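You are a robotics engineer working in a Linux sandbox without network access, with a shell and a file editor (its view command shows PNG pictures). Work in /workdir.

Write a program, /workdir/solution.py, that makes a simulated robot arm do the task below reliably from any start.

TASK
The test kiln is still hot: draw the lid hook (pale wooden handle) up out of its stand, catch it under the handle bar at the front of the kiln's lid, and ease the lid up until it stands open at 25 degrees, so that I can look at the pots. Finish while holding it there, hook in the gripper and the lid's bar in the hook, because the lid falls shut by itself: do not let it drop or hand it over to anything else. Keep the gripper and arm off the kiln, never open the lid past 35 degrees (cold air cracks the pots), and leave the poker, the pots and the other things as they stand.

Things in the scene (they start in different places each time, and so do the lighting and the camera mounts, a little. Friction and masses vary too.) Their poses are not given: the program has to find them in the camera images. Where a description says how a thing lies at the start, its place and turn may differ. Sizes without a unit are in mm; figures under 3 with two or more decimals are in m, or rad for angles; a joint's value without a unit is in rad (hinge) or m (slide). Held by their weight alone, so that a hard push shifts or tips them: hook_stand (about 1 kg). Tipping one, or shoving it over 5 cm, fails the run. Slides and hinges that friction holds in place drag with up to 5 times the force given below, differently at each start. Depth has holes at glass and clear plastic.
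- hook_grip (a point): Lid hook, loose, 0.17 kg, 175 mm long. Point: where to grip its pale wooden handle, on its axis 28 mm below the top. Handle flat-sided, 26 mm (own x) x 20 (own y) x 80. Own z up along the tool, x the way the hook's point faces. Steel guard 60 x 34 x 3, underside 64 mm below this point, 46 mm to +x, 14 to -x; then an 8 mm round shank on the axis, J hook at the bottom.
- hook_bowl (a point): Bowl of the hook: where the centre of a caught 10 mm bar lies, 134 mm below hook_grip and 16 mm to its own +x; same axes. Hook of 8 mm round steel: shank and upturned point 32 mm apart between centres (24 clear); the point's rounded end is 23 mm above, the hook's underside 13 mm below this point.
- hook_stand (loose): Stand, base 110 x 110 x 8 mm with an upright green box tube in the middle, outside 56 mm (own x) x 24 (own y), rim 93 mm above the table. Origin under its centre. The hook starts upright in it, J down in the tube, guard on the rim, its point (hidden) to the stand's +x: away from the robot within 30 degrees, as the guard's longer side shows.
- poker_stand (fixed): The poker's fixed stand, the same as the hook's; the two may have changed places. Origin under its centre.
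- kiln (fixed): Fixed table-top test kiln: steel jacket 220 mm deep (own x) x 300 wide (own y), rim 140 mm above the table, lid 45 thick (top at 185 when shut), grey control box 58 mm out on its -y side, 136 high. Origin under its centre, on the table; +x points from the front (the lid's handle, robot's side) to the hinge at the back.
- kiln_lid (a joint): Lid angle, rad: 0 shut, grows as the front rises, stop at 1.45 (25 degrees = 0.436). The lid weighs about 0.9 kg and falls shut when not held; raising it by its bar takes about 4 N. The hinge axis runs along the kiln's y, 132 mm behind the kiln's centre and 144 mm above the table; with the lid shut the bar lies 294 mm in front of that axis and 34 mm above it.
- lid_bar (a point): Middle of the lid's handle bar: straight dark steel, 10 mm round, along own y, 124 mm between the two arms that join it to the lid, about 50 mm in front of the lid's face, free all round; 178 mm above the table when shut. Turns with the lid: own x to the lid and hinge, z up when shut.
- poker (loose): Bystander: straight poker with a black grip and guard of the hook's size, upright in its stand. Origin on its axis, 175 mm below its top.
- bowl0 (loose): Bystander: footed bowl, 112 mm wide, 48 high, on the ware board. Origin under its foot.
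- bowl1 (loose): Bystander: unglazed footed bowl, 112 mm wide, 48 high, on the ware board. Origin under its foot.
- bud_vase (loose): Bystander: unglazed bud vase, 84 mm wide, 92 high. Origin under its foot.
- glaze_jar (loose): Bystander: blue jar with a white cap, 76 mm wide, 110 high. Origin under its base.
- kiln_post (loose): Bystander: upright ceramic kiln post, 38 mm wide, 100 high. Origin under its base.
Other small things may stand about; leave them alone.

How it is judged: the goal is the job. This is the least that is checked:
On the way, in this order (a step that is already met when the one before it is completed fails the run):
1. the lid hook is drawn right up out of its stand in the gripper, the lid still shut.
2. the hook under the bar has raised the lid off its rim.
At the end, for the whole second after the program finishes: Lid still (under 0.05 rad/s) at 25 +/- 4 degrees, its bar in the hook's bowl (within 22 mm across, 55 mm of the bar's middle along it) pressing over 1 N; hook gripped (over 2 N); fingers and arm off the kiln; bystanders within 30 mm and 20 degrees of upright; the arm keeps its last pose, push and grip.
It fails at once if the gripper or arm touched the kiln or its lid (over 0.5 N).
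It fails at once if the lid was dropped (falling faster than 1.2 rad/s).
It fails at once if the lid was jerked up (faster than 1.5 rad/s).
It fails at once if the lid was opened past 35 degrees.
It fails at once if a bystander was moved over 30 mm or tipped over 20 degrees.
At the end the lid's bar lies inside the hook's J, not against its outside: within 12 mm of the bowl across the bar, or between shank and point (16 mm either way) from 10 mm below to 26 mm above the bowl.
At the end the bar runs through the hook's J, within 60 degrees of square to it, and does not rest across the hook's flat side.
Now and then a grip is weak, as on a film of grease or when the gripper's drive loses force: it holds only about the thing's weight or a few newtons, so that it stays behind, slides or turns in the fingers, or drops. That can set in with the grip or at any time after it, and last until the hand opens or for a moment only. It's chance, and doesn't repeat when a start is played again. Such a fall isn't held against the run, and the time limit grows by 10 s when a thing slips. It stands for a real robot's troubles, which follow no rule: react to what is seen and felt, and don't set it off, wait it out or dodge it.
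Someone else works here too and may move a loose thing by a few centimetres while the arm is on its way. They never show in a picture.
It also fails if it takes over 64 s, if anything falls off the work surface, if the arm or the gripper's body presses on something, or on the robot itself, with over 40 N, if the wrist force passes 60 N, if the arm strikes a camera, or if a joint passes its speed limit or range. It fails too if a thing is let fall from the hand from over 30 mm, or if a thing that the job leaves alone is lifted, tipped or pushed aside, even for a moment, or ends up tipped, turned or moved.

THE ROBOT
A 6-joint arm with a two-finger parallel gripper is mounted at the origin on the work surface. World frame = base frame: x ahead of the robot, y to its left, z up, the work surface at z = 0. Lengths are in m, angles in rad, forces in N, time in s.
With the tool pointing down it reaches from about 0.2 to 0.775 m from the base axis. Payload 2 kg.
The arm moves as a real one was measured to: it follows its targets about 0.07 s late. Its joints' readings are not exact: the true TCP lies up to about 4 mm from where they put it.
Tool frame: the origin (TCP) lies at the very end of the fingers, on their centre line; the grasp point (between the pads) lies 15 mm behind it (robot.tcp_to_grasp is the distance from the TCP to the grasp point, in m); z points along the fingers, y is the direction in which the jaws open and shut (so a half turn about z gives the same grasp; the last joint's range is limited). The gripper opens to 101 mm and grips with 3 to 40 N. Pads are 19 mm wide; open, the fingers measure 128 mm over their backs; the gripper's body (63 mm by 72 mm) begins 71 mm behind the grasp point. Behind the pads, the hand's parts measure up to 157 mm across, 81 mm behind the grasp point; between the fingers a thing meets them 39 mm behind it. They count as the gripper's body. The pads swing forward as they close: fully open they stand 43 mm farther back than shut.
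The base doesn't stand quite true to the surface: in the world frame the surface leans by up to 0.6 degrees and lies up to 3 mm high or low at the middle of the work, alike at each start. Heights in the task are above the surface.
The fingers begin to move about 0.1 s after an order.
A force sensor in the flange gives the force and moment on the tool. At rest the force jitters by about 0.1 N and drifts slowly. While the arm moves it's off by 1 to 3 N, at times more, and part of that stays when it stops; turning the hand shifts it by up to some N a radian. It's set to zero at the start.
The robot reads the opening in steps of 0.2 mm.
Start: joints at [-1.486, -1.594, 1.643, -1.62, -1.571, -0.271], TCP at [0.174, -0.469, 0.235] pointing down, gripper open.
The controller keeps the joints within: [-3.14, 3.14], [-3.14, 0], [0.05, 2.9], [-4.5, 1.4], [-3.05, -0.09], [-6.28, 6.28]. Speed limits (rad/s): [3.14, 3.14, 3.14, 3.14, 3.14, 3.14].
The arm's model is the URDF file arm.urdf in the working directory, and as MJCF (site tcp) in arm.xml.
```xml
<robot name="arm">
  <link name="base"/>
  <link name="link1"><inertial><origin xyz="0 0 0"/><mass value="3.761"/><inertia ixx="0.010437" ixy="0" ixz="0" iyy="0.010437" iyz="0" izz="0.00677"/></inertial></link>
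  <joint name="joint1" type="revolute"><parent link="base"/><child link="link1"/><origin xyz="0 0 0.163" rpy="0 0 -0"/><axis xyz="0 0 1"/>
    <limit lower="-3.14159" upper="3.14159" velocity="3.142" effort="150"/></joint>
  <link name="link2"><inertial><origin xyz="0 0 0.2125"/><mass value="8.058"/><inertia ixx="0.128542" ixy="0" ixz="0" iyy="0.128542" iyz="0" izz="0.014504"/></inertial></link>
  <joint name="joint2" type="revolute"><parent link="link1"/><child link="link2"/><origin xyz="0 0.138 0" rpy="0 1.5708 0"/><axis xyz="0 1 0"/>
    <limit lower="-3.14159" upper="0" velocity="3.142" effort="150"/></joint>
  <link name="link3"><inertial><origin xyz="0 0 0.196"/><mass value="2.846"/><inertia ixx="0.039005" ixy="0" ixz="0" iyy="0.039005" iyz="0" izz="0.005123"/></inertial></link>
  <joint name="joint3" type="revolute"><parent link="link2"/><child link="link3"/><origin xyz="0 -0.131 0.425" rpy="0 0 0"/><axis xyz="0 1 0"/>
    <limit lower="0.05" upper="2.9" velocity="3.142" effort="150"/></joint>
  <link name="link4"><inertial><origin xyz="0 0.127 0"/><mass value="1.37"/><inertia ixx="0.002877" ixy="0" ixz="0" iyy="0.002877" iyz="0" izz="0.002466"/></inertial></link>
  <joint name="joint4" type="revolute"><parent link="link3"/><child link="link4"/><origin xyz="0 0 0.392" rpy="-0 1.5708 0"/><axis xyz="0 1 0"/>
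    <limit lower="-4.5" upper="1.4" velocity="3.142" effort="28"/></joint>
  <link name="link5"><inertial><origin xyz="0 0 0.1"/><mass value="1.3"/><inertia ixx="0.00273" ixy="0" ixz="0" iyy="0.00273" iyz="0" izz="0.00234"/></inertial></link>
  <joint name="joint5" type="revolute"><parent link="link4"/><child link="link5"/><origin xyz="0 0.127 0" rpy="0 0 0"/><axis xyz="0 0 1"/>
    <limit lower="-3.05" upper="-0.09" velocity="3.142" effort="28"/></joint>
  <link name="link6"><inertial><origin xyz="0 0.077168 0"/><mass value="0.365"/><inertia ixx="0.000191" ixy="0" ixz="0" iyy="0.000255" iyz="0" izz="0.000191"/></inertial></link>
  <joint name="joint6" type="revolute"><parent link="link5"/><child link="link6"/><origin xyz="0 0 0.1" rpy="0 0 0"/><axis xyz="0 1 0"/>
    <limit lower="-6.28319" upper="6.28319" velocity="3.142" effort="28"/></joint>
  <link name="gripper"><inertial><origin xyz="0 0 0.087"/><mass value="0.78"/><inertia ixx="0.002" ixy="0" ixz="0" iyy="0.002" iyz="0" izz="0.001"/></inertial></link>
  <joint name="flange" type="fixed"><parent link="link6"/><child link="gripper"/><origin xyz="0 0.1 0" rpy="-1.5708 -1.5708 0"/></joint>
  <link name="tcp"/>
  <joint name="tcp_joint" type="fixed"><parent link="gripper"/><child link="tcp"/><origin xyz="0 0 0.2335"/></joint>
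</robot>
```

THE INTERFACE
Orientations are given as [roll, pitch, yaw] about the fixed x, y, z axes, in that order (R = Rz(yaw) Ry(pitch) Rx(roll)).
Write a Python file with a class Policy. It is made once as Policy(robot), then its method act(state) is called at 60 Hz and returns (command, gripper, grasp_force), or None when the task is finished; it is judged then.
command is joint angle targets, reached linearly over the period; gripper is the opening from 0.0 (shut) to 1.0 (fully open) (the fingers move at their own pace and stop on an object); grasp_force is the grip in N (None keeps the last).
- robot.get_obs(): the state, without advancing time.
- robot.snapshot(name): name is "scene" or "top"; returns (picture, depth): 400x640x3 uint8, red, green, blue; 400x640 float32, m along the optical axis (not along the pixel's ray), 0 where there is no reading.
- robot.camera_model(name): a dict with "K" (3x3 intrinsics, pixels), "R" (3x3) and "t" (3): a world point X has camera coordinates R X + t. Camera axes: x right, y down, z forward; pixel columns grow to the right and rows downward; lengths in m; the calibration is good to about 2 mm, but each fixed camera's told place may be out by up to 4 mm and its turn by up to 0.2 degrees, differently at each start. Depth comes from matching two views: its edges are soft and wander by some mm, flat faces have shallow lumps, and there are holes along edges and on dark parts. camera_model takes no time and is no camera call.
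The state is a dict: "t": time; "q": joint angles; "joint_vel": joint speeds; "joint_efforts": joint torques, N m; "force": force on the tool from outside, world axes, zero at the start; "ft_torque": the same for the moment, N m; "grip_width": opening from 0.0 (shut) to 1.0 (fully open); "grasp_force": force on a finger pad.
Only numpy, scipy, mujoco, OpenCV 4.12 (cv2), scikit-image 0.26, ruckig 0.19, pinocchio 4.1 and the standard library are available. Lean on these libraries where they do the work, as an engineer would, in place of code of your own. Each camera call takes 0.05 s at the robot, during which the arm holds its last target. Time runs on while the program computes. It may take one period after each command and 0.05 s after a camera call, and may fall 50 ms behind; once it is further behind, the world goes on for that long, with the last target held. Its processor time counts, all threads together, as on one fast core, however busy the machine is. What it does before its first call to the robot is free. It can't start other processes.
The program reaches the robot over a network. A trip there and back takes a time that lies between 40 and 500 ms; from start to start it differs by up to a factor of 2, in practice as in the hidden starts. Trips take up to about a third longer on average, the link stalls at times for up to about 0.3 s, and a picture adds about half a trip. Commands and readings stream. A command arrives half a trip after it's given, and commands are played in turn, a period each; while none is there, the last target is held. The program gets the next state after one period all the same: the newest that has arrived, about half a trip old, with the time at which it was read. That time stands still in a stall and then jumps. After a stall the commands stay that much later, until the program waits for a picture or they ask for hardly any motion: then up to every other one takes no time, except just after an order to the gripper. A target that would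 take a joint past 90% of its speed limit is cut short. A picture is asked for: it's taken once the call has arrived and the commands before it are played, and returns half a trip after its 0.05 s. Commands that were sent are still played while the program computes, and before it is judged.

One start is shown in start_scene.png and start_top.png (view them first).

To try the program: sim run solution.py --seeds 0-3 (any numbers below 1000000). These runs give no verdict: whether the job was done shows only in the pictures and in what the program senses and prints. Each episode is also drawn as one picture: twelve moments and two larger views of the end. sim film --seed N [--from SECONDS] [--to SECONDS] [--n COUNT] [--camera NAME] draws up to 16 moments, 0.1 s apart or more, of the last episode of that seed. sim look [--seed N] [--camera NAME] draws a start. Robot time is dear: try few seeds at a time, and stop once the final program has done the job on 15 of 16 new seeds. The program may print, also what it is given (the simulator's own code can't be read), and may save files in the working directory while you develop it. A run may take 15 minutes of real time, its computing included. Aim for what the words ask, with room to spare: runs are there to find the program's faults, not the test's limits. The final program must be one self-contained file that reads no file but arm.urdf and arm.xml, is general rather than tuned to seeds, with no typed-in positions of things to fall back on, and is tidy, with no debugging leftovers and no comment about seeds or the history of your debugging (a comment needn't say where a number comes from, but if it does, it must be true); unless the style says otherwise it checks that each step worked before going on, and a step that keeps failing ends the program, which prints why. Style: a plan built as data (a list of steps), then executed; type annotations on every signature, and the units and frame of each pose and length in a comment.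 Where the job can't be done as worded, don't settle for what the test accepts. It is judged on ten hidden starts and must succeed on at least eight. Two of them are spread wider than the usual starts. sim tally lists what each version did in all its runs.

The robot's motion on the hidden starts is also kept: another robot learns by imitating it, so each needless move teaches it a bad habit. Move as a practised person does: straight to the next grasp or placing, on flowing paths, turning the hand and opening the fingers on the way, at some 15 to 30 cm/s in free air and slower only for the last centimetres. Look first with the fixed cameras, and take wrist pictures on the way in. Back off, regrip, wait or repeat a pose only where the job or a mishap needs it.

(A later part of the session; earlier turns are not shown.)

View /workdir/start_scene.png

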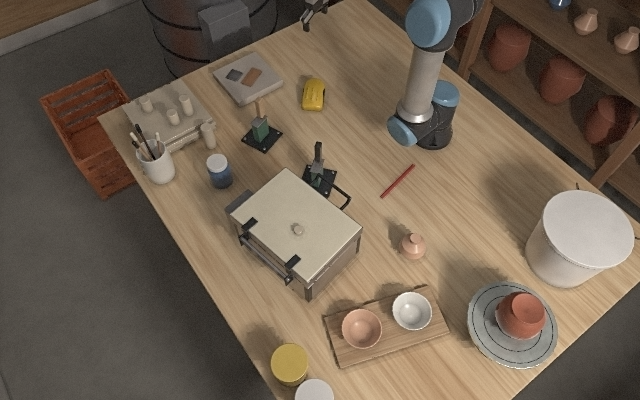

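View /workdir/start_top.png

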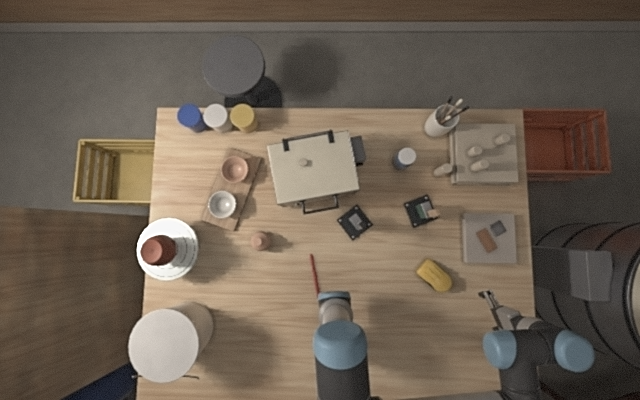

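```bash
cd /workdir; cp solution.py old1.py; cat > solution.py <<'E'
"""Draw the lid hook from its stand, catch the kiln lid's bar with it and hold the lid open.

The job is the list PLAN at the end of the file. Every step checks its own result; when one
fails, the steps that mend the mishap are put in front of what is left to do.

Lengths are in m, angles in rad, forces in N, times in s. A pose is a 4x4 matrix.
Frames:
  table  the robot's base frame, levelled so that the work surface is z = 0;
         poses and points are in this frame unless a comment names another
  hook   origin at the grip point, z up the handle, x the way the point faces
  kiln   origin on the table under its centre, x from the bar to the hinge
  tool   origin at the fingertips, z along the fingers, y along the jaws' travel
"""
from __future__ import annotations

from collections import Counter, deque
from dataclasses import dataclass
from functools import cached_property
from pathlib import Path
from typing import Any, Callable, Iterator, Optional, Sequence

import cv2
import mujoco
import numpy as np
from scipy import ndimage
from scipy.optimize import least_squares
from scipy.spatial.transform import Rotation

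cv2.setNumThreads(1)

Array = np.ndarray
Box = tuple[Array, Array]  # centre and half sizes (m)
Command = tuple[Array, float, float]  # joint targets (rad), opening (0..1), grip (N)
Motion = Iterator[Command]

PERIOD = 1 / 60  # s
UP = np.array([0.0, 0.0, 1.0])

# The hook; m, hook frame.
HANDLE: Box = (np.array([0.0, 0.0, -0.012]), np.array([0.013, 0.010, 0.040]))
GUARD: Box = (np.array([0.016, 0.0, -0.0625]), np.array([0.030, 0.017, 0.0015]))
HANDLE_TOP, SHANK_TOP, HOOK_BOTTOM, WIRE_RADIUS = 0.028, -0.052, -0.147, 0.004
BOWL = np.array([0.016, 0.0, -0.134])
J_CENTRE, J_RADIUS = np.array([0.016, 0.0, -0.127]), 0.016
WIRE = np.array([[0.0, 0.0, z] for z in np.linspace(-0.070, -0.120, 6)]  # centre line of shank and J
                + [J_CENTRE - J_RADIUS * np.array([np.cos(a), 0.0, np.sin(a)])
                   for a in np.linspace(0.0, 3.8, 12)])

# The stand; m. TUBE and STAND are in the frame of the hook that stands in it.
TUBE: Box = (np.array([0.016, 0.0, -0.1065]), np.array([0.028, 0.012, 0.0425]))
STAND = np.array([0.016, 0.0, -0.157])  # under the middle of the base plate
PLATE_SIZE, PLATE_TOP, TUBE_TOP = (0.110, 0.110), 0.008, 0.093  # heights above the table

# The kiln; m, kiln frame, lid shut.
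LID_SIZE, LID_TOP = (0.224, 0.304), 0.185
HINGE = np.array([0.132, 0.0, 0.144])
BAR = np.array([-0.162, 0.0, 0.178])
LID_RADIUS = float(np.linalg.norm(BAR - HINGE))
KILN_TOPS = ((-0.112, 0.112, -0.152, 0.152, 0.185),  # x range, y range and height of the lid,
             (-0.167, -0.112, -0.067, 0.067, 0.183),  # of its handle
             (-0.112, 0.112, -0.208, -0.152, 0.136))  # and of the control box
LID_GOAL, LID_TOLERANCE = np.radians(25.0), np.radians(1.5)
LID_LOAD = 4.0  # N, on the hook while it carries the lid

# The hook's bowl on its way under the bar; m, kiln frame.
BEFORE_BAR = BAR + [-0.040, 0.0, -0.040]
UNDER_BAR = BAR + [0.001, 0.0, -0.040]
CLEAR_HEIGHT = LID_TOP + 0.040  # m above the table: passes over the kiln and the poker

STROKE = 0.101  # m, the gripper's full opening
GRIP_DEPTH = 0.018  # m, fingertips below the grip point
FIRM_GRIP, LOOSE_GRIP = 40.0, 3.0  # N
MAX_SLIDE = 0.024  # m, of the handle out of the fingers, before it must be gripped anew

FAST, NEAR, CAREFUL = 0.27, 0.13, 0.035  # m/s: in free air, near things, into contact
LID_SPEED = 0.075  # m/s, of the bar
TURN_SPEED, JOINT_SPEED = 1.5, 1.8  # rad/s
BLEND_TIME = 0.45  # s, over which a change of speed or direction is spread
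JOINT_RANGE = np.array([[-3.14, -3.14, 0.05, -4.5, -3.05, -6.28],
                        [3.14, 0.0, 2.9, 1.4, -0.09, 6.28]])  # rad
MAX_FAILURES = 3  # of one step


class Mishap(Exception):
    """A step did not do what it should."""


# ---------------------------------------------------------------- geometry

def pose(xyz: Sequence[float] = (0, 0, 0), rotvec: Sequence[float] = (0, 0, 0)) -> Array:
    """Pose from a position (m) and a rotation vector (rad), both in the parent frame."""
    out = np.eye(4)
    out[:3, :3] = cv2.Rodrigues(np.array(rotvec, float))[0]
    out[:3, 3] = xyz
    return out


def inverse(frame: Array) -> Array:
    """The parent's pose in `frame`."""
    return np.linalg.inv(frame)


def apply(frame: Array, points: Array) -> Array:
    """Points (m) given in `frame`, expressed in its parent."""
    return points @ frame[:3, :3].T + frame[:3, 3]


def shifted(frame: Array, offset: Array) -> Array:
    """`frame` moved by `offset` (m, parent frame)."""
    return pose(offset) @ frame


def at_height(frame: Array, height: float) -> Array:
    """`frame` moved straight up or down to `height` (m, parent frame)."""
    return shifted(frame, (height - frame[2, 3]) * UP)


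def heading(frame: Array) -> float:
    """Direction (rad) of the frame's x axis about its parent's z."""
    return float(np.arctan2(frame[1, 0], frame[0, 0]))


def turn_between(start: Array, end: Array) -> Array:
    """Rotation vector (rad, in `start`'s frame) that turns one pose into the other."""
    return Rotation.from_matrix(start[:3, :3].T @ end[:3, :3]).as_rotvec()


def box_distance(points: Array, box: Box) -> Array:
    """Signed distance (m) from points to a box given in the same frame."""
    x, y, z = (np.abs(points[..., i] - box[0][i]) - box[1][i] for i in range(3))
    outside = np.sqrt(x.clip(0) ** 2 + y.clip(0) ** 2 + z.clip(0) ** 2)
    return outside + np.minimum(np.maximum(np.maximum(x, y), z), 0)


def steel_distance(points: Array) -> Array:
    """Signed distance (m) from points (hook frame) to the guard, shank or J, the J taken as a ring."""
    x, y, z = np.moveaxis(points, -1, 0)
    shank = np.hypot(x, z - z.clip(J_CENTRE[2], SHANK_TOP))
    ring = np.abs(np.hypot(x - J_CENTRE[0], z - J_CENTRE[2]) - J_RADIUS)
    return np.minimum(np.hypot(np.minimum(shank, ring), y) - WIRE_RADIUS, box_distance(points, GUARD))


def bar_position(angle: float) -> Array:
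    """Middle of the lid's bar (m, kiln frame) with the lid open by `angle` (rad)."""
    return apply(pose(HINGE, (0, angle, 0)), BAR - HINGE)


def kiln_clearance(tool: Array, opening: float) -> float:
    """Sideways gap (m) to the kiln of a downward hand at `tool` (kiln frame), open by `opening` (m)."""
    tops = np.vstack([np.mgrid[x0:x1:24j, y0:y1:32j, z:z:1j].reshape(3, -1).T
                      for x0, x1, y0, y1, z in KILN_TOPS])
    x, y, z = apply(inverse(tool), tops).T
    half_x = np.interp(-z, (0.03, 0.08), (0.012, 0.038))  # the hand widens behind the fingertips
    half_y = np.interp(-z, (0.035, 0.096), (opening / 2 + 0.014, 0.079))
    gaps = np.maximum(np.abs(x) - half_x, np.abs(y) - half_y)
    return float(gaps[z < 0.008].min(initial=1.0))


def downward_tool(position: Array, jaws: Array, like: Array) -> Array:
    """Tool pose pointing down at `position` (m), jaws along +-`jaws`, whichever is nearer pose `like`."""
    y_axis = jaws * [1, 1, 0] / np.hypot(jaws[0], jaws[1])
    y_axis *= 1.0 if y_axis @ like[:3, 1] >= 0 else -1.0
    tool = pose(position)
    tool[:3, :3] = np.c_[np.cross(y_axis, -UP), y_axis, -UP]
    return tool


# ---------------------------------------------------------------- perception

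class View:
    """One picture and its depth points (m), in the frame that the pose `camera` is given in."""

    def __init__(self, picture: Array, depth: Array, intrinsics: Array, camera: Array,
                 before: Optional[View] = None) -> None:
        self.picture, self.depth, self.intrinsics, self.camera = picture, depth, intrinsics, camera
        self.before = before  # the same camera's view at the start
        self.grey = cv2.cvtColor(picture, cv2.COLOR_RGB2GRAY).astype(np.float32)
        self.valid = depth > 0
        rows, cols = np.indices(depth.shape, np.float32)
        to_frame = np.c_[camera[:3, :3] @ np.linalg.inv(intrinsics), camera[:3, 3]]
        self.points = cv2.transform(cv2.merge([cols * depth, rows * depth, depth]), to_frame)
        self.height = np.where(self.valid, self.points[..., 2], -1.0)

    @cached_property
    def lines(self) -> Array:
        """How much darker than its surroundings each pixel of a thin line is (0..1)."""
        around = cv2.morphologyEx(self.grey, cv2.MORPH_CLOSE, np.ones((7, 7), np.uint8))
        return cv2.GaussianBlur(1 - self.grey / (around + 1), (0, 0), 0.8)

    @cached_property
    def new_lines(self) -> Array:
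        """Like `lines`, discounting those that were there at the start."""
        return np.maximum(self.lines - self.before.lines, 0.25 * self.lines)

    @cached_property
    def new_things(self) -> Array:
        """Mask of the pixels that show something in front of what was there at the start."""
        earlier = np.where(self.before.valid, self.before.depth, np.inf)
        nearest = ndimage.minimum_filter(earlier, 3)
        return (self.depth < nearest - 0.004) & (self.height > 0.008) & np.isfinite(nearest)

    def sample(self, image: Array, points: Array) -> tuple[Array, Array]:
        """Values of `image` at the points (m), and how far (m) the seen surface lies behind them."""
        local = apply(inverse(self.camera), points)
        pixel = local @ self.intrinsics.T
        where = [pixel[..., 1] / pixel[..., 2], pixel[..., 0] / pixel[..., 2]]
        values = ndimage.map_coordinates(image, where, order=1, mode="nearest")
        depth = ndimage.map_coordinates(self.depth, where, order=0)
        return values, np.where(depth > 0, depth - local[..., 2], np.nan)


def is_wood(colours: Array) -> Array:
    """Which RGB colours have the hue of the wooden handle."""
    red, green, blue = np.moveaxis(colours.astype(np.float32), -1, 0)
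    return (red > 1.2 * blue) & (red > 1.03 * green) & (red < 1.5 * green)


def blob_centres(views: Sequence[View], masks: Sequence[Array], least: int, most: int) -> list[Array]:
    """Distinct centres (m), within the arm's reach, of the masks' blobs of `least` to `most` pixels."""
    centres: list[Array] = []
    for view, mask in zip(views, masks):
        count, labels, stats, _ = cv2.connectedComponentsWithStats(mask.astype(np.uint8))
        points, labels = view.points[mask], labels[mask]
        for label in range(1, count):
            if least <= stats[label, cv2.CC_STAT_AREA] <= most:
                centre = np.median(points[labels == label], axis=0)
                distinct = all(np.linalg.norm(centre - other) > 0.03 for other in centres)
                if distinct and 0.17 < np.hypot(centre[0], centre[1]) < 0.8:
                    centres.append(centre)
    return centres


def find_surface(view: View) -> Array:
    """Pose, in the view's frame, whose z = 0 is the work surface."""
    points = view.points[::3, ::3][np.abs(view.height[::3, ::3]) < 0.025]
    points = points[(points[:, 0] > 0) & (np.hypot(points[:, 0], points[:, 1]) < 0.85)]
    design = np.c_[points[:, :2], np.ones(len(points))]
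    near = np.ones(len(points), bool)
    for tolerance in (0.010, 0.006, 0.005, 0.005):  # m
        plane = np.linalg.lstsq(design[near], points[near, 2], rcond=None)[0]
        near = np.abs(design @ plane - points[:, 2]) < tolerance
    return pose((0, 0, plane[2]), (plane[1], -plane[0], 0))


def fit_outline(views: Sequence[View], guess: Array, size: tuple[float, float], height: float,
                bright: bool) -> Array:
    """Refine the pose of a level rectangle, `size` (m) at `height` (m), on its edges in the pictures."""
    normals = np.repeat([[1.0, 0, 0], [-1, 0, 0], [0, 1, 0], [0, -1, 0]], 20, axis=0)
    along = np.tile(np.linspace(-0.45, 0.45, 20), 4)[:, None] * np.cross(UP, normals)
    edge = (normals / 2 + along) * [*size, 0] + height * UP
    # Unknowns: shift in x and y, turn, and growth, which takes up the edges' blur.
    design = np.c_[normals[:, :2], np.cross(edge, normals)[:, 2], np.ones(len(edge))]
    design = np.tile(design, (len(views), 1))
    for reach in (0.012, 0.012, 0.006, 0.004):  # m, searched on either side of an edge
        steps = np.arange(-reach, reach + 1e-6, 0.0005)
        probes = apply(guess, edge[:, None] + normals[:, None] * steps[:, None])
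        errors, strengths = [], []
        for view in views:
            grey, behind = view.sample(view.grey, probes)
            slope = ndimage.gaussian_filter1d(-grey if bright else grey, 2, order=1, mode="nearest")
            hidden = (behind < -0.025).any(1)
            errors.append(steps[slope.argmax(1)])
            strengths.append(np.sqrt(slope.max(1).clip(0)) * ~hidden)
        error, strength = np.concatenate(errors), np.concatenate(strengths)
        weight = strength
        for _ in range(6):
            step = np.linalg.lstsq(design * weight[:, None], error * weight, rcond=1e-3)[0]
            weight = strength / np.hypot(1, (design @ step - error) / 0.001)
        guess = guess @ pose((step[0], step[1], 0), (0, 0, step[2]))
    return guess


def find_kiln(view: View) -> Array:
    """The kiln's pose, from the top of its shut lid."""
    level = (np.abs(view.height - LID_TOP) < 0.012).astype(np.uint8)
    level = cv2.morphologyEx(level, cv2.MORPH_CLOSE, np.ones((3, 3), np.uint8))
    level = cv2.morphologyEx(level, cv2.MORPH_OPEN, np.ones((5, 5), np.uint8))
    _, labels, stats, _ = cv2.connectedComponentsWithStats(level)
    for label in 1 + np.argsort(-stats[1:, cv2.CC_STAT_AREA])[:4]:
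        points = view.points[(labels == label) & view.valid]
        centre, sides, degrees = cv2.minAreaRect(points[:, :2].copy())
        if np.abs(np.sort(sides) - LID_SIZE).max() < 0.045:
            yaw = np.radians(degrees) + (np.pi / 2 if sides[0] > sides[1] else 0.0)
            if np.dot(centre, [np.cos(yaw), np.sin(yaw)]) < 0:  # the bar is on the robot's side
                yaw += np.pi
            return fit_outline([view], pose((*centre, 0), (0, 0, yaw)), LID_SIZE, LID_TOP, True)
    raise Mishap("the kiln's lid is not in the picture")


def lid_angle(view: View, kiln: Array) -> float:
    """How far (rad) the lid stands open, from the depth points on its top."""
    x, y, z = (apply(inverse(kiln), view.points[view.height > LID_TOP - 0.02]) - HINGE).T
    radius = np.hypot(x, z)
    on_lid = (np.abs(y) < 0.13) & (x < 0) & (radius > 0.12) & (radius < 0.22)
    if on_lid.sum() < 100:
        raise Mishap("the lid is hidden from the camera")
    return float(np.median(np.arctan2(z, -x)[on_lid] - np.arcsin((LID_TOP - HINGE[2]) / radius[on_lid])))


def paleness(views: Sequence[View], centre: Array) -> float:
    """Brightness of the upright handle at `centre` (m) as a share of the table's; 0 if it is not wood."""
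    shares = []
    for view in views:
        high = (view.height > 0.115) & (view.height < 0.20)
        colours = view.picture[high][np.hypot(*(view.points[high] - centre)[:, :2].T) < 0.02]
        if len(colours) >= 8:
            colour = np.median(colours, axis=0)
            table = np.median(view.picture[::4, ::4, 0][np.abs(view.height[::4, ::4]) < 0.005])
            shares.append(colour[0] / table * is_wood(colour))
    return float(np.mean(shares)) if shares else 0.0


def fit_standing_hook(views: Sequence[View], centre: Array) -> tuple[Array, float]:
    """Pose of a tool in its stand, handle near `centre` (m), and the share of depth points it explains."""
    guess = pose((centre[0], centre[1], -STAND[2]), (0, 0, np.arctan2(centre[1], centre[0])))
    points = np.vstack([view.points[(view.height > 0.03) & (view.height < 0.195)] for view in views])
    points = points[np.hypot(*(points - apply(guess, STAND / 2))[:, :2].T) < 0.05]
    if len(points) < 60:
        return guess, 0.0

    def placed(change: Array) -> Array:
        """The guess, shifted by change[:2] (m, hook frame) and turned by change[2] (rad)."""
        return guess @ pose((change[0], change[1], 0), (0, 0, change[2]))

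    def gaps(change: Array) -> Array:
        """Distances (m) from the points to the model."""
        local = apply(inverse(placed(change)), points)
        return np.minimum.reduce([box_distance(local, box) for box in (HANDLE, GUARD, TUBE)])

    starts = [np.array([0.0, 0.0, turn]) for turn in np.radians(np.arange(-90, 91, 15))]
    start = starts[np.argmin([np.abs(gaps(change)).clip(0, 0.008).sum() for change in starts])]
    fit = least_squares(gaps, start, loss="cauchy", f_scale=0.003, x_scale=(1, 1, 30),
                        max_nfev=15, ftol=1e-4)
    return placed(fit.x), float(np.mean(np.abs(fit.fun) < 0.006))


def on_dark_plate(views: Sequence[View], hook: Array) -> bool:
    """Whether a stand's dark base plate shows under a tool standing at pose `hook`."""
    turns = np.linspace(0, 2 * np.pi, 24, endpoint=False)
    ring = np.c_[np.cos(turns), np.sin(turns), 0 * turns]
    for view in views:
        inner, behind = view.sample(view.grey, apply(hook, STAND + PLATE_TOP * UP + 0.04 * ring))
        outer, _ = view.sample(view.grey, apply(hook, STAND + 0.10 * ring))
        seen = ~(np.abs(behind) > 0.015)
        if seen.sum() >= 4 and np.median(inner[seen]) < 0.7 * np.percentile(outer, 75):
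            return True
    return False


def find_standing_hook(views: Sequence[View]) -> Optional[Array]:
    """Pose of the hook if it is in its stand: the palest handle of the right shape on a dark plate."""
    masks = [(view.height > 0.13) & (view.height < 0.20) & is_wood(view.picture) for view in views]
    handles = [(paleness(views, centre), centre) for centre in blob_centres(views, masks, 10, 300)]
    for pale, centre in sorted(handles, key=lambda handle: -handle[0]):
        if pale < 0.68:
            break
        hook, explained = fit_standing_hook(views, centre)
        if explained > 0.62 and on_dark_plate(views, hook):
            # The plate's edges are sharper than the depth, and the tube centres the hook on the plate.
            sharp = fit_outline(views, hook @ pose(STAND), PLATE_SIZE, PLATE_TOP, False) @ pose(-STAND)
            return sharp if np.linalg.norm(sharp[:3, 3] - hook[:3, 3]) < 0.016 else hook
    return None


def hook_misfit(hooks: Array, views: Sequence[View], points: Array, wood: Array) -> Array:
    """How badly each of a stack of hook poses explains the depth points (m) and the new dark lines."""
    rotations, origins = hooks[:, :3, :3], hooks[:, None, :3, 3]
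    local = (points - origins) @ rotations
    handle, steel = np.abs(box_distance(local, HANDLE)), np.abs(steel_distance(local))
    gaps = np.minimum(steel + 0.002 * wood, handle + 0.004 * ~wood)  # m, more for the wrong colour
    misfit = gaps.clip(0, 0.010).mean(1) / 0.010
    wire = WIRE @ rotations.transpose(0, 2, 1) + origins
    for view in views:
        dark, behind = view.sample(view.new_lines, wire)
        misfit -= 1.5 * np.where(behind < -0.02, 0.08, dark).mean(1) / len(views)
    return misfit + 30 * (-wire[..., 2].min(1)).clip(0)  # nothing lies under the table


def fit_hook(starts: Array, spread: Array, views: Sequence[View], points: Array,
             wood: Array) -> tuple[float, Array]:
    """Least misfit and its hook pose, by a narrowing random search from a stack of start poses.

    `spread` is the first scatter along (m) and about (rad) the hook's own axes.
    """
    random = np.random.default_rng(0)
    kept = random.permutation(len(points))[:140]
    hooks = starts
    for scale in (1.0, 0.8, 0.6, 0.45, 0.35, 0.25, 0.18, 0.12, 0.0):
        misfit = hook_misfit(hooks, views, points[kept], wood[kept])
        best = hooks[np.argsort(misfit)[:12]]
        noise = random.normal(size=(10 * len(best), 6)) * spread * scale
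        nudges = np.tile(np.eye(4), (len(noise), 1, 1))
        nudges[:, :3, :3] = Rotation.from_rotvec(noise[:, 3:]).as_matrix()
        nudges[:, :3, 3] = noise[:, :3] + GUARD[0] - nudges[:, :3, :3] @ GUARD[0]
        hooks = np.concatenate([best, np.repeat(best, 10, axis=0) @ nudges])
    return float(misfit.min()), best[0]


def find_held_hook(view: View, tool: Array, expected: Array, swing: float) -> Array:
    """Pose of the hook in the fingers at `tool`, slid, or swung up to `swing` (rad), from `expected`."""
    points, colours = view.points[view.new_things], view.picture[view.new_things]
    local = apply(inverse(tool), points)
    hanging = (local[:, 2] > 0.004) & (np.abs(local[:, 1]) < 0.06) & (np.linalg.norm(local, axis=1) < 0.18)
    if hanging.sum() >= 25:
        jaws = expected[:3, :3].T @ tool[:3, 1]  # hook frame; the pads leave it free across this axis
        starts = [expected @ pose(rotvec=jaws * turn) @ pose(-slide * UP)
                  for slide in np.arange(-0.014, 0.04, 0.007) for turn in np.arange(-swing, swing, 0.06)]
        spread = np.r_[0.005 - 0.004 * np.abs(jaws), 0.06 * np.abs(jaws)]
        misfit, hook = fit_hook(np.array(starts), spread, [view], points[hanging], is_wood(colours[hanging]))
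        if misfit < 0.45:
            return hook
    raise Mishap("the hook does not show in the fingers")


def find_fallen_hook(views: Sequence[View]) -> Optional[Array]:
    """Pose of the hook wherever it has come to lie since the start."""
    masks = [ndimage.binary_opening(view.new_things & (view.height < CLEAR_HEIGHT), np.ones((2, 2)))
             for view in views]
    points = np.vstack([view.points[mask] for view, mask in zip(views, masks)])
    wood = np.concatenate([is_wood(view.picture[mask]) for view, mask in zip(views, masks)])
    spread = np.array([0.006, 0.006, 0.008, 0.1, 0.1, 0.15])  # m and rad, hook frame
    fits = []
    for centre in blob_centres(views, [m & is_wood(v.picture) for v, m in zip(views, masks)], 30, 400):
        near = np.linalg.norm(points - centre, axis=1) < 0.14
        for side_up in np.radians([0, 90, 180, 270]):
            angles = [(side_up, lean, turn) for lean in np.radians([55, 82, 95])
                      for turn in np.radians(np.arange(0, 360, 10))]
            turned = np.tile(np.eye(4), (len(angles), 1, 1))
            turned[:, :3, :3] = Rotation.from_euler("zyz", angles).as_matrix()
            starts = pose(centre - 0.006 * UP) @ turned @ pose(-HANDLE[0])
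            fits.append(fit_hook(starts, spread, views, points[near], wood[near]))
    misfit, hook = min(fits, key=lambda fit: fit[0], default=(1.0, None))
    return hook if misfit < 0.25 else None


class Eyes:
    """The two fixed cameras, made to agree on the work surface and on the kiln."""

    NAMES = ("top", "scene")

    def __init__(self, robot: Any) -> None:
        self.robot = robot
        self.first: dict[str, View] = {}  # each camera's view at the start

    def survey(self) -> tuple[Array, Array]:
        """Take the first views; the table frame's pose (base frame) and the kiln's pose."""
        shots = [self.robot.snapshot(name) for name in self.NAMES]
        views, surfaces = [], []
        for name, shot in zip(self.NAMES, shots):
            model = self.robot.camera_model(name)
            camera = inverse(np.block([[model["R"], np.reshape(model["t"], (3, 1))], [np.eye(4)[3]]]))
            surfaces.append(find_surface(View(*shot, model["K"], camera)))
            views.append(View(*shot, model["K"], inverse(surfaces[-1]) @ camera))
        kilns = [find_kiln(view) for view in views]
        if np.linalg.norm(kilns[0][:3, 3] - kilns[1][:3, 3]) > 0.025:
            raise Mishap("the two cameras disagree about the kiln")
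        table, kiln = (pose((a[:3, 3] + b[:3, 3]) / 2, turn_between(np.eye(4), a) + turn_between(a, b) / 2)
                       for a, b in (surfaces, kilns))
        for name, shot, view, seen in zip(self.NAMES, shots, views, kilns):
            self.first[name] = View(*shot, view.intrinsics, shifted(view.camera, kiln[:3, 3] - seen[:3, 3]))
        return table, kiln

    def look(self, name: str) -> View:
        """A fresh view from one camera."""
        first = self.first[name]
        return View(*self.robot.snapshot(name), first.intrinsics, first.camera, first)


# ---------------------------------------------------------------- motion

@dataclass(frozen=True)
class Leg:
    """A straight stretch of a path."""
    goal: Array  # tool pose
    speed: float  # m/s


class Kinematics:
    """The arm's model, placed in the table frame."""

    def __init__(self) -> None:
        beside = Path(__file__).with_name("arm.xml")
        self.model = mujoco.MjModel.from_xml_path(str(beside) if beside.exists() else "arm.xml")
        self.data = mujoco.MjData(self.model)
        self.base = np.eye(4)  # pose of the robot's base

    def tool(self, joints: Array) -> Array:
        """Tool pose at these joint angles (rad)."""
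        self.data.qpos[:] = joints
        mujoco.mj_kinematics(self.model, self.data)
        out = np.eye(4)
        out[:3, :3], out[:3, 3] = self.data.site_xmat[0].reshape(3, 3), self.data.site_xpos[0]
        return self.base @ out

    def solve(self, goal: Array, joints: Array) -> Array:
        """Joint angles (rad) near `joints` that put the tool at pose `goal`."""
        jacobian = np.zeros((6, 6))
        for _ in range(30):
            now = self.tool(joints)
            error = np.array([goal[:3, 3] - now[:3, 3], now[:3, :3] @ turn_between(now, goal)])
            error = (error @ self.base[:3, :3]).ravel()  # m and rad, base frame
            if np.abs(error).max() < 5e-5:
                if (joints < JOINT_RANGE[0] + 0.03).any() or (joints > JOINT_RANGE[1] - 0.03).any():
                    break
                return joints
            mujoco.mj_comPos(self.model, self.data)
            mujoco.mj_jacSite(self.model, self.data, jacobian[:3], jacobian[3:], 0)
            step = np.linalg.solve(jacobian.T @ jacobian + 1e-5 * np.eye(6), jacobian.T @ error)
            joints = joints + step * min(1.0, 0.4 / np.abs(step).max())
        raise Mishap(f"the tool cannot reach {np.round(goal[:3, 3], 3)} m")

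    def path(self, joints: Array, legs: Sequence[Leg]) -> Array:
        """Joint angles (rad), one row per period, from `joints` along the legs at their speeds."""
        knots, times, start = [joints], [0.0], self.tool(joints)
        for leg in legs:
            shift, turn = leg.goal[:3, 3] - start[:3, 3], turn_between(start, leg.goal)
            length, angle = np.linalg.norm(shift), np.linalg.norm(turn)
            count = 1 + int(max(length / 0.02, angle / 0.12))
            pace = max(length / leg.speed, angle / TURN_SPEED, 1e-3) / count  # s per knot
            for share in np.arange(1, count + 1) / count:
                between = shifted(start @ pose(rotvec=share * turn), share * shift)
                knots.append(self.solve(between, knots[-1]))
                times.append(times[-1] + max(pace, np.abs(knots[-1] - knots[-2]).max() / JOINT_SPEED))
            start = leg.goal
        ticks = np.linspace(0, times[-1], 2 + int(times[-1] / PERIOD))[1:]
        return np.transpose([np.interp(ticks, times, column) for column in np.transpose(knots)])


class Arm:
    """Streams commands through a moving average, so that one path flows into the next."""

    def __init__(self, kinematics: Kinematics, state: dict[str, Any]) -> None:
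        self.kinematics = kinematics
        self.state = state
        self.weights = np.hanning(round(BLEND_TIME / PERIOD) + 2)[1:-1]
        self.targets = deque([np.array(state["q"])] * len(self.weights), len(self.weights))  # rad
        self.forces = deque([state["force"]], 8)  # N, base frame
        self.opening, self.grip = STROKE, FIRM_GRIP  # m, N

    def sense(self, state: dict[str, Any]) -> None:
        """Take in a reading; one that repeats while the link stalls counts once."""
        if state["t"] > self.state["t"]:
            self.forces.append(state["force"])
        self.state = state

    @property
    def force(self) -> Array:
        """Force on the tool (N, base frame), averaged over the last readings."""
        return np.mean(self.forces, axis=0)

    @property
    def width(self) -> float:
        """Measured opening (m)."""
        return self.state["grip_width"] * STROKE

    @property
    def tool(self) -> Array:
        """Measured tool pose."""
        return self.kinematics.tool(self.state["q"])

    @property
    def aim(self) -> Array:
        """Tool pose at which the arm comes to rest if no further path is given."""
        return self.kinematics.tool(self.targets[-1])

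    def command(self, target: Array) -> Command:
        """The next command, `target` (rad) being the newest point of the path."""
        self.targets.append(target)
        return np.average(self.targets, axis=0, weights=self.weights), self.opening / STROKE, self.grip

    def halt(self) -> None:
        """Stop at once where the last command was."""
        self.targets.extend([np.average(self.targets, axis=0, weights=self.weights)] * len(self.weights))

    def move(self, legs: Sequence[Leg], stop_if: Callable[[], bool] = lambda: False,
             rest: float = BLEND_TIME) -> Iterator[Command]:
        """Follow the legs, then ease out for `rest` (s); halts and returns True once `stop_if` holds."""
        path = list(self.kinematics.path(self.targets[-1], legs)) if legs else [self.targets[-1]]
        for target in path + path[-1:] * round(rest / PERIOD):
            if stop_if():
                self.halt()
                return True
            yield self.command(target)
        return False

    def wait(self, seconds: float, until: Callable[[], bool] = lambda: False) -> Motion:
        """Hold the aim for `seconds` (s), or until the condition holds."""
        for _ in range(round(seconds / PERIOD)):
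            if until():
                return
            yield self.command(self.targets[-1])

    def bump(self, limit: float) -> Callable[[], bool]:
        """A test for the force having changed by `limit` (N) from what it is now."""
        start = self.force
        return lambda: bool(np.linalg.norm(np.mean(list(self.forces)[-3:], axis=0) - start) > limit)


# ---------------------------------------------------------------- the job

class Job:
    """What is known of the scene, and the steps' actions. An action that fails raises Mishap."""

    def __init__(self, robot: Any, arm: Arm) -> None:
        self.robot, self.arm, self.eyes = robot, arm, Eyes(robot)
        self.kiln = self.hook = np.eye(4)  # poses; the hook's where it was last seen at rest
        self.home = np.eye(4)  # tool pose at the start, out of the cameras' way
        self.seat = np.eye(4)  # the hook's pose in its stand
        self.fallen = False
        self.grasp = self.held = np.eye(4)  # tool pose (hook frame) when gripped, and as last seen
        self.handle_width = 0.0  # m, between the jaws
        self.unloaded = 0.0  # N, upward force on the tool without the lid
        self.shut_reading = 0.0  # rad, what the scene camera reads for the shut lid

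    # Helpers

    def holding(self) -> bool:
        """Whether the handle is between the closed fingers."""
        return self.arm.opening == 0.0 and abs(self.arm.width - self.handle_width) < 0.004

    def require_grip(self) -> None:
        """Fail unless the handle is in the fingers and they press on it."""
        if not self.holding():
            raise Mishap("the hook is not in the fingers")
        if self.arm.state["grasp_force"] < 0.3 * self.arm.grip:
            raise Mishap("the grip is weak")

    def slide(self) -> float:
        """How far (m) the handle has slid out of the fingers since it was gripped."""
        return float(self.held[2, 3] - self.grasp[2, 3])

    def tool_for(self, bowl: Array) -> Array:
        """Tool pose with the hook upright, its point to the kiln and its bowl at `bowl` (m, kiln frame)."""
        return self.kiln @ pose(bowl - BOWL) @ self.held

    def bowl_rise(self, tool: Array) -> float:
        """Height (m) of the bowl above the shut lid's bar with the tool at pose `tool`."""
        return float(apply(tool @ inverse(self.held), BOWL)[2] - BAR[2])

    def angle_for(self, tool: Array) -> float:
        """Lid angle (rad) that puts the bar at the bowl's height with the tool at pose `tool`."""
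        shut = (BAR - HINGE)[2]
        return float(np.arcsin((self.bowl_rise(tool) + shut) / LID_RADIUS) - np.arcsin(shut / LID_RADIUS))

    def arc(self, start: float, end: float, speed: float) -> list[Leg]:
        """Legs that lead the bowl along the bar's arc between two lid angles (rad), at `speed` (m/s)."""
        return [Leg(self.tool_for(bar_position(angle)), speed) for angle in np.linspace(start, end, 8)[1:]]

    def lifted_clear(self, tool: Array) -> Array:
        """Pose `tool` moved up or down until the hook in it passes just over everything."""
        bottom = apply(tool @ inverse(self.held), HOOK_BOTTOM * UP)[2]
        return shifted(tool, (CLEAR_HEIGHT - bottom) * UP)

    def look(self, name: str) -> View:
        """A fresh view, with the readings brought up to date."""
        view = self.eyes.look(name)
        self.arm.sense(self.robot.get_obs())
        return view

    def measure_hold(self, swing: float = 0.42) -> None:
        """See how the hook sits in the fingers, swung up to `swing` (rad) from how it sat."""
        view, tool = self.look("scene"), self.arm.aim
        expected = tool @ inverse(self.held)
        hook = find_held_hook(view, tool, expected, swing)
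        if np.linalg.norm(turn_between(expected, hook)) < 0.14:  # the bowl shows better than a slight tilt
            hook = shifted(expected, apply(hook, BOWL) - apply(expected, BOWL))
        self.held = inverse(hook) @ tool

    def choose_grasp(self) -> float:
        """Set the grasp from above that keeps clear of the kiln; the opening (m) to come in with."""
        grip_point = self.hook[:3, 3] - 0.004 * self.hook[:3, 2] * self.fallen
        tips = np.maximum(grip_point - GRIP_DEPTH * UP, [-np.inf, -np.inf, 0.003])
        # Jaws along the hook's x come first: the pads then hold the bowl square to the bar.
        for axis in (0, 1):
            width = 2 * HANDLE[1][axis]
            for room in (0.022,) if self.fallen else (0.036, 0.022):  # m, opening beyond the handle
                if abs(self.hook[2, axis]) > 0.72:
                    continue
                tool = downward_tool(tips, self.hook[:3, axis], self.arm.aim)
                if kiln_clearance(inverse(self.kiln) @ tool, width + room) > 0.008:
                    self.grasp = self.held = inverse(self.hook) @ tool
                    self.handle_width = width
                    return width + room
        raise Mishap("the hook is too near the kiln to be gripped")

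    # Actions of the plan

    def survey(self) -> Motion:
        """Find the table, the kiln and the hook with both cameras."""
        table, self.kiln = self.eyes.survey()
        self.arm.kinematics.base = inverse(table)
        self.home = self.arm.aim
        self.shut_reading = lid_angle(self.eyes.first["scene"], self.kiln)
        hook = find_standing_hook(list(self.eyes.first.values()))
        if hook is None:
            raise Mishap("no pale handle stands in a stand")
        self.hook = self.seat = hook
        yield from ()

    def reach(self) -> Motion:
        """Bring the fingers over the handle, turning and narrowing them on the way."""
        self.arm.opening = self.choose_grasp()
        above = at_height(self.hook @ self.grasp, CLEAR_HEIGHT - 0.008)
        yield from self.arm.move([Leg(above, FAST)], rest=0.8 * BLEND_TIME)

    def confirm(self) -> Motion:
        """Look again from close to the grasp, and follow the stand if it has been moved."""
        views = [self.look("scene")]
        hook = find_standing_hook(views)
        if hook is not None and np.linalg.norm(hook[:3, 3] - self.hook[:3, 3]) < 0.006:
            return
        hook = find_standing_hook(views + [self.look("top")])
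        if hook is None:
            raise Mishap("the hook is no longer to be seen in its stand")
        self.hook = self.seat = hook
        self.arm.opening = self.choose_grasp()
        above = at_height(self.hook @ self.grasp, self.arm.aim[2, 3])
        yield from self.arm.move([Leg(above, NEAR)], rest=BLEND_TIME / 2)

    def grip(self) -> Motion:
        """Come down around the handle and close; loosely on a fallen hook, so that it can swing."""
        tool, arm = self.hook @ self.grasp, self.arm
        legs = [Leg(tool, NEAR)]
        if self.fallen:
            legs = [Leg(shifted(tool, 0.05 * UP), FAST), Leg(tool, 1.5 * CAREFUL)]
        bumped = arm.bump(8.0)
        if (yield from arm.move(legs, bumped, rest=BLEND_TIME / 2)):
            raise Mishap("the fingers struck something on the way down")
        arm.opening, arm.grip = 0.0, LOOSE_GRIP if self.fallen else FIRM_GRIP
        yield from arm.wait(1.8, lambda: self.holding() and arm.state["grasp_force"] > 0.6 * arm.grip)
        self.require_grip()

    def stand_up(self) -> Motion:
        """Lift a fallen hook by its handle, letting it swing upright in the fingers, then grip firmly."""
        tool, arm = self.arm.aim, self.arm
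        legs = [Leg(shifted(tool, 0.17 * UP), 0.7 * NEAR)]
        lost = yield from arm.move(legs, lambda: not self.holding(), rest=0.0)
        arm.grip = FIRM_GRIP
        if not lost:
            yield from arm.move([Leg(at_height(tool, CLEAR_HEIGHT - HOOK_BOTTOM - GRIP_DEPTH), FAST)])
        self.require_grip()
        upright = Rotation.align_vectors([-UP, [0, 1, 0]], inverse(self.grasp)[:3, [2, 0]].T * 0 + 0)[0] if False else None
        hook = inverse(self.grasp)  # tool frame
        swing = np.arctan2(hook[0, 2], -hook[2, 2])  # rad, about the jaws' axis, that stands it up
        self.held = inverse(pose(hook[:3, 3], (0, swing, 0)) @ pose(-hook[:3, 3]) @ hook)
        self.measure_hold(swing=1.0)
        self.grasp = self.held

    def carry(self) -> Motion:
        """Draw the hook straight up and bring it down in front of the bar, point towards the kiln."""
        start, goal = self.arm.aim, self.tool_for(BEFORE_BAR)
        legs = [Leg(self.lifted_clear(start), FAST), Leg(self.lifted_clear(goal), FAST), Leg(goal, 1.4 * NEAR)]
        if not self.fallen:
            legs.insert(0, Leg(shifted(start, 0.02 * UP), NEAR))
        snagged = self.arm.bump(14.0)
        stopped = yield from self.arm.move(legs, lambda: snagged() or not self.holding(), 0.8 * BLEND_TIME)
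        self.require_grip()
        if stopped:
            raise Mishap("the hook snagged on the way")

    def inspect(self) -> Motion:
        """See that the hook still sits as it was gripped, and where its bowl is."""
        self.measure_hold()
        self.require_grip()
        if self.slide() > MAX_SLIDE / 2:
            raise Mishap(f"the handle has slid {1000 * self.slide():.0f} mm in the fingers")
        yield from ()

    def catch(self) -> Motion:
        """Pass the point under the bar and rise until the bar is just above the bowl."""
        legs = [Leg(self.tool_for(UNDER_BAR), 0.7 * NEAR),
                Leg(self.tool_for(UNDER_BAR + 0.030 * UP), 0.7 * NEAR)]
        struck = self.arm.bump(8.0)
        stopped = yield from self.arm.move(legs, lambda: struck() or not self.holding(), rest=0.0)
        self.require_grip()
        if stopped:
            raise Mishap("the hook struck the bar")
        self.unloaded = self.arm.force[2]

    def raise_lid(self) -> Motion:
        """Take the lid's weight gently and lead it along its arc; the camera has the last word."""
        arm, bearing = self.arm, False

        def load_missing() -> bool:
            """Whether the lid's weight is not felt although the bowl is above where the bar lay."""
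            nonlocal bearing
            load = self.unloaded - arm.force[2]
            bearing = bearing or load > 0.65 * LID_LOAD
            missing = not bearing or load < 0.3 * LID_LOAD
            return not self.holding() or (missing and self.bowl_rise(arm.tool) > 0.010)

        gentle = 0.04  # rad, of the lid, taken slowly
        legs = [Leg(self.tool_for(bar_position(gentle)), CAREFUL), *self.arc(gentle, LID_GOAL, LID_SPEED)]
        for _ in range(4):
            yield from arm.move(legs, load_missing)
            angle = lid_angle(self.look("scene"), self.kiln) - self.shut_reading
            self.require_grip()
            if angle < 0.015:
                raise Mishap("the lid did not come up with the hook")
            if abs(angle - LID_GOAL) < LID_TOLERANCE:
                print(f"the lid stands open at {np.degrees(angle):.1f} degrees")
                return
            lag = self.bowl_rise(arm.aim) - (bar_position(angle) - BAR)[2]  # m, the hook has slid
            self.held = shifted(self.held, lag * UP)
            if self.slide() > MAX_SLIDE:
                raise Mishap("the lid is pulling the hook out of the fingers")
            self.unloaded = arm.force[2] + LID_LOAD
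            legs = self.arc(angle, LID_GOAL, LID_SPEED)
        raise Mishap("the lid does not stay at its angle")

    # Actions after a mishap

    def unhook(self) -> Motion:
        """Let the lid down onto its rim and take the hook out from under the bar."""
        angle = self.angle_for(self.arm.aim)
        yield from self.arm.move(self.arc(angle, 0.0, 1.3 * LID_SPEED) if angle > 0 else [])
        self.measure_hold()
        under = self.tool_for(UNDER_BAR)
        legs = [Leg(at_height(self.arm.aim, under[2, 3]), 0.7 * NEAR), Leg(self.tool_for(BEFORE_BAR), 0.7 * NEAR)]
        if (yield from self.arm.move(legs, self.arm.bump(10.0), rest=BLEND_TIME / 2)):
            raise Mishap("the hook will not come off the bar")

    def put_back(self) -> Motion:
        """Lower the hook into its stand, feeling for the tube's mouth, so that it can be gripped anew."""
        arm = self.arm
        mouth = TUBE_TOP - HOOK_BOTTOM + STAND[2]  # m above the seat, where the J enters the tube
        legs = [Leg(self.lifted_clear(arm.aim), FAST), Leg(self.lifted_clear(self.seat @ self.held), FAST)]
        for aside in (0.0, 0.005, -0.005):  # m, along the hook's y
            seated = self.seat @ pose((0, aside, 0)) @ self.held
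            above = Leg(shifted(seated, (mouth + 0.010) * UP), FAST)
            if (yield from arm.move([*legs, above], lambda: not self.holding())):
                raise Mishap("the hook is not in the fingers")
            down = [Leg(shifted(seated, (mouth - 0.014) * UP), CAREFUL / 2), Leg(shifted(seated, 0.006 * UP), 0.6 * NEAR)]
            yield from arm.move(down, arm.bump(3.5))
            if arm.aim[2, 3] - seated[2, 3] < 0.02:
                return
            legs = [Leg(at_height(arm.aim, above.goal[2, 3]), NEAR)]
        raise Mishap("the hook does not go back into its stand")

    def let_go(self) -> Motion:
        """Open the fingers and rise clear."""
        arm = self.arm
        arm.opening, arm.grip = max(arm.opening, self.handle_width + 0.022), FIRM_GRIP
        yield from arm.wait(1.5, lambda: arm.width > arm.opening - 0.005)
        if arm.aim[2, 3] < CLEAR_HEIGHT:
            yield from arm.move([Leg(at_height(arm.aim, CLEAR_HEIGHT), NEAR)])

    def search(self) -> Motion:
        """Find the hook again: in its stand, or else lying about, with the arm out of the cameras' way."""
        if np.linalg.norm((self.arm.aim[:3, 3] - self.seat[:3, 3])[:2]) < 0.08:
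            hook = find_standing_hook([self.look(name) for name in Eyes.NAMES])
            if hook is not None:
                self.hook, self.seat, self.fallen = hook, hook, False
                return
        yield from self.arm.move([Leg(at_height(self.home, CLEAR_HEIGHT + 0.08), FAST)])
        views = [self.look(name) for name in Eyes.NAMES]
        hook = find_standing_hook(views)
        self.fallen = hook is None
        if self.fallen:
            hook = find_fallen_hook(views)
        if hook is None:
            raise Mishap("the hook is nowhere to be seen")
        self.hook, self.seat = hook, self.seat if self.fallen else hook


@dataclass(frozen=True)
class Step:
    """One entry of a plan."""
    name: str
    action: Callable[[Job], Motion]
    needed: Callable[[Job], bool] = lambda job: True
    undo: Optional[tuple[Step, ...]] = ()  # frees the hand if the step fails with the hook in it; None: give up


UNHOOK = Step("take the hook off the bar", Job.unhook, undo=None)
PUT_BACK = Step("put the hook back in its stand", Job.put_back, undo=None)
START_OVER = [Step("let go", Job.let_go), Step("find the hook again", Job.search)]

SURVEY = Step("find the kiln and the hook", Job.survey)
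PLAN = [
    SURVEY,
    Step("reach for the hook", Job.reach),
    Step("see that the stand is still there", Job.confirm, needed=lambda job: not job.fallen),
    Step("grip the handle", Job.grip),
    Step("stand the fallen hook up", Job.stand_up, needed=lambda job: job.fallen, undo=None),
    Step("draw the hook and carry it to the kiln", Job.carry, undo=(PUT_BACK,)),
    Step("see how the hook sits in the fingers", Job.inspect, undo=(PUT_BACK,)),
    Step("catch the bar", Job.catch, undo=(UNHOOK, PUT_BACK)),
    Step("raise the lid and hold it", Job.raise_lid, undo=(UNHOOK, PUT_BACK)),
]


def execute(plan: Sequence[Step], job: Job) -> Motion:
    """Run the steps in turn; after a mishap free the hand, find the hook and begin again."""
    todo, failures = deque(plan), Counter()
    while todo:
        step = todo.popleft()
        try:
            if step.needed(job):
                yield from step.action(job)
        except Mishap as mishap:
            print(f"{job.arm.state['t']:.1f} s, {step.name}: {mishap}")
            failures[step.name] += 1
            undo = step.undo if job.holding() else ()
            if undo is None or failures[step.name] >= MAX_FAILURES:
                print(f"giving up: could not {step.name}, because {mishap}")
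                yield from job.arm.wait(BLEND_TIME)
                return
            todo = deque(plan if step is SURVEY else [*undo, *START_OVER, *plan[1:]])


class Policy:
    """The program's entry point: plays the plan, one command per call."""

    def __init__(self, robot: Any) -> None:
        self.arm = Arm(Kinematics(), robot.get_obs())
        self.job = Job(robot, self.arm)
        self.commands = execute(PLAN, self.job)

    def act(self, state: dict[str, Any]) -> Optional[Command]:
        """The next command, or None once the plan has ended."""
        self.arm.sense(state)
        return next(self.commands, None)
E
sed -i '/upright = Rotation.align_vectors/d' solution.py
cat > lib.py <<'E'
import pickle,glob,time,numpy as np,cv2
import solution as S
from solution import *
from a3 import draw,pp
np.set_printoptions(precision=2,suppress=True,linewidth=200)
class LR:
    def __init__(s,L): s.L=L;s.i=0
    def snapshot(s,n):
        assert s.L['shots'][s.i][0]==n; s.i+=1; return s.L['shots'][s.i-1][1]
    def camera_model(s,n): return s.L[n+'_m']
def load(f):
    L=pickle.load(open(f'logs/{f:03d}.pkl','rb'));e=Eyes(LR(L));tb,kiln=e.survey();A=Kinematics();A.base=inverse(tb)
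    V=[(n,e.first[n],st) for n,x,st in L['shots'][:2]]+[(n,e.look(n),st) for n,x,st in L['shots'][2:]]
    return L,kiln,A,V
E
sed -i 's/from solution import Arm/from solution import Kinematics as Arm/' plot.py
cat > a5.py <<'E'
from lib import *
ims=[];E=[]
for f in range(17):
    L,kiln,A,V=load(f); t=time.process_time();h=find_standing_hook([V[0][1],V[1][1]]);t=time.process_time()-t
    h2=find_standing_hook([V[3][1]])
    cl=kiln_clearance(inverse(kiln)@downward_tool(h[:3,3]-.018*UP,h[:3,0],np.eye(4)),.062)
    print(f,pp(kiln),pp(h),None if h2 is None else pp(inverse(h)@h2),'clear %.3f t %.3f'%(cl,t),np.degrees([lid_angle(V[1][1],kiln),lid_angle(V[-1][1],kiln)]),end=' ')
    if f in (12,16): print();continue
    _,v,st=V[5]; tool=A.tool(st['q'])
    exp=kiln@pose(BAR+[-.04,0,-.04]-BOWL)
    h=find_held_hook(v,tool,exp,.42)
    d=inverse(exp)@h;e=np.r_[np.degrees(Rotation.from_matrix(d[:3,:3]).as_rotvec()[0]),(apply(d,BOWL)-BOWL)*1e3]
    # contact height
    Ss=L['st'];F=np.array([s['force'][2] for s in Ss]);P=np.array([apply(inverse(kiln),A.tool(s['q'])[:3,3]) for s in Ss])
    k=[i for i in range(10,len(F)-10) if abs(P[i,1])<.005 and P[i,0]>-.19 and .27<P[i,2]<.303]
    i=max(k,key=lambda i:F[i-5:i].mean()-F[i:i+5].mean())
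    e=np.r_[e,(.294-P[i,2])*1e3,F[i-10:i].mean()-F[i:i+10].mean()];E.append(e);print(e)
print(np.mean(E,0),np.std(E,0))
for f in (13,14,15):
    L,kiln,A,V=load(f); vs=[v for _,v,_ in V[-2:]]
    t=time.process_time();h=find_fallen_hook(vs);print(time.process_time()-t,h,find_standing_hook(vs))
    if h is not None: ims+=[draw(v,h,[HANDLE,GUARD,WIRE],5) for v in vs]
cv2.imwrite('pics/z.png',np.vstack([np.hstack(ims[i:i+6]) for i in range(0,len(ims),6)]))
E
OPENBLAS_NUM_THREADS=1 python3 a5.py
```

View /workdir/pics/z.png

```text
0 [578.06  75.79  14.32] [ 499.54 -430.74   -5.28] [-0.25  0.06  0.18] clear 0.266 t 0.200 [ 0.04 25.22] [-0.15 -1.65 -3.69  5.55  3.08  3.87]
1 [583.04 190.22 -12.85] [ 512.32 -240.46  -25.44] [ 0.36 -0.03 -0.12] clear 0.180 t 0.082 [-0.02 24.9 ] [ 0.37 -0.61 -4.21  0.36  1.6   4.18]
2 [657.52  67.67 -15.67] [ 322.72 -360.12   13.05] [ 0.16 -0.46  0.21] clear 0.196 t 0.087 [-0.2  24.99] [ 0.36  1.19 -2.54 -0.68  0.64  4.32]
3 [638.1  232.26 -13.45] [ 518.65 -383.99  -18.57] [ 0.45  3.14 -0.  ] clear 0.393 t 0.120 [-0.6  24.45] [-1.81 -0.25 -2.67 -0.45  1.12  4.2 ]
4 [594.02 -19.99   2.53] [ 354.53 -305.88  -19.58] [ 0.75  0.86 -0.47] clear 0.103 t 0.093 [ 0.26 24.77] [ 0.59 -1.28 -4.47 -2.33 -0.34  3.82]
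5 [607.83 212.18  -6.99] [ 492.65 -211.43  -25.83] [ 0.45 -3.05 -0.03] clear 0.186 t 0.121 [ 0.35 24.85] [-2.98  3.27 -0.75 -0.93  0.67  4.35]
6 [607.44 161.3   -3.87] [496.42 -99.22  -9.69] [ 0.11 -1.6   0.05] clear 0.045 t 0.104 [ 0.17 25.16] [-0.29  0.19 -1.32 -0.88  0.17  4.72]
7 [571.19 152.88  -8.79] [ 410.19 -229.73   18.57] [-0.54 -0.18  0.1 ] clear 0.121 t 0.105 [-0.39 24.62] [-0.93 -1.95 -4.19 -2.24 -0.34  4.38]
8 [639.79  74.02   9.3 ] [ 462.13 -134.98   -7.25] [ 0.34  0.97 -0.8 ] clear 0.035 t 0.082 [-0.35 24.33] [-0.01  0.64 -4.5   0.98  0.2   3.17]
9 [634.66  64.43   8.73] [ 510.25 -228.94   24.13] [-0.32 -0.34 -0.04] clear 0.034 t 0.315 [ 0.02 24.77] [ 0.16 -0.61 -2.15 -0.34  0.66  4.02]
10 [582.77 211.14  -1.07] [ 524.84 -384.92  -11.34] [ 0.04  0.18 -0.18] clear 0.359 t 0.119 [-0.03 25.53] [-2.92 -1.91 -1.58  4.76  3.1   4.76]
11 [636.38 161.68 -10.28] [ 440.78 -241.42  -21.63] [ 0.39  1.12 -0.42] clear 0.209 t 0.101 [ 0.33 24.97] [ 1.68  0.2   0.65 -0.96  0.61  4.85]
12 [657.32  42.76  -7.88] [ 416.77 -359.62  -28.68] [-0.04  1.23 -0.02] clear 0.222 t 0.117 [-0.23 -0.06] 
13 [628.62  94.43  11.58] [ 517.25 -191.77   12.77] [0.43 0.28 0.02] clear 0.036 t 0.219 [ 0.01 -0.04] [-1.1   0.66 -2.67  0.68  0.78  2.89]
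14 [581.85  16.08 -14.98] [ 455.46 -260.03  -20.89] [ 0.97 -0.85 -0.77] clear 0.073 t 0.094 [0.48 0.06] [-1.34 -0.85 -5.07 -1.    0.12  5.1 ]
15 [591.48 161.87   3.7 ] [ 422.9  -160.42   25.41] [-0.3  -0.05  0.11] clear 0.065 t 0.105 [0.15 0.05] [-1.49 -3.13 -3.23  0.22  0.59  4.36]
16 [571.89 109.97   3.99] [ 546.4  -334.53   -9.93] [ 0.17 -0.63  0.28] clear 0.201 t 0.106 [-0.08 -0.17] 
[-0.66 -0.41 -2.83  0.18  0.84  4.2 ] [1.26 1.5  1.55 2.15 1.   0.57]
0.10473084499999974 [[-0.01 -0.15 -0.99  0.37]
 [ 0.98  0.19 -0.04  0.07]
 [ 0.19 -0.97  0.15  0.02]
 [ 0.    0.    0.    1.  ]] None
0.16232023500000015 [[ 0.17  0.19 -0.97  0.31]
 [ 0.03  0.98  0.2   0.09]
 [ 0.99 -0.06  0.16  0.03]
 [ 0.    0.    0.    1.  ]] None
0.14315192900000007 [[ 0.13  0.   -0.99  0.23]
 [ 0.13  0.99  0.02  0.14]
 [ 0.98 -0.13  0.13  0.02]
 [ 0.    0.    0.    1.  ]] None
```

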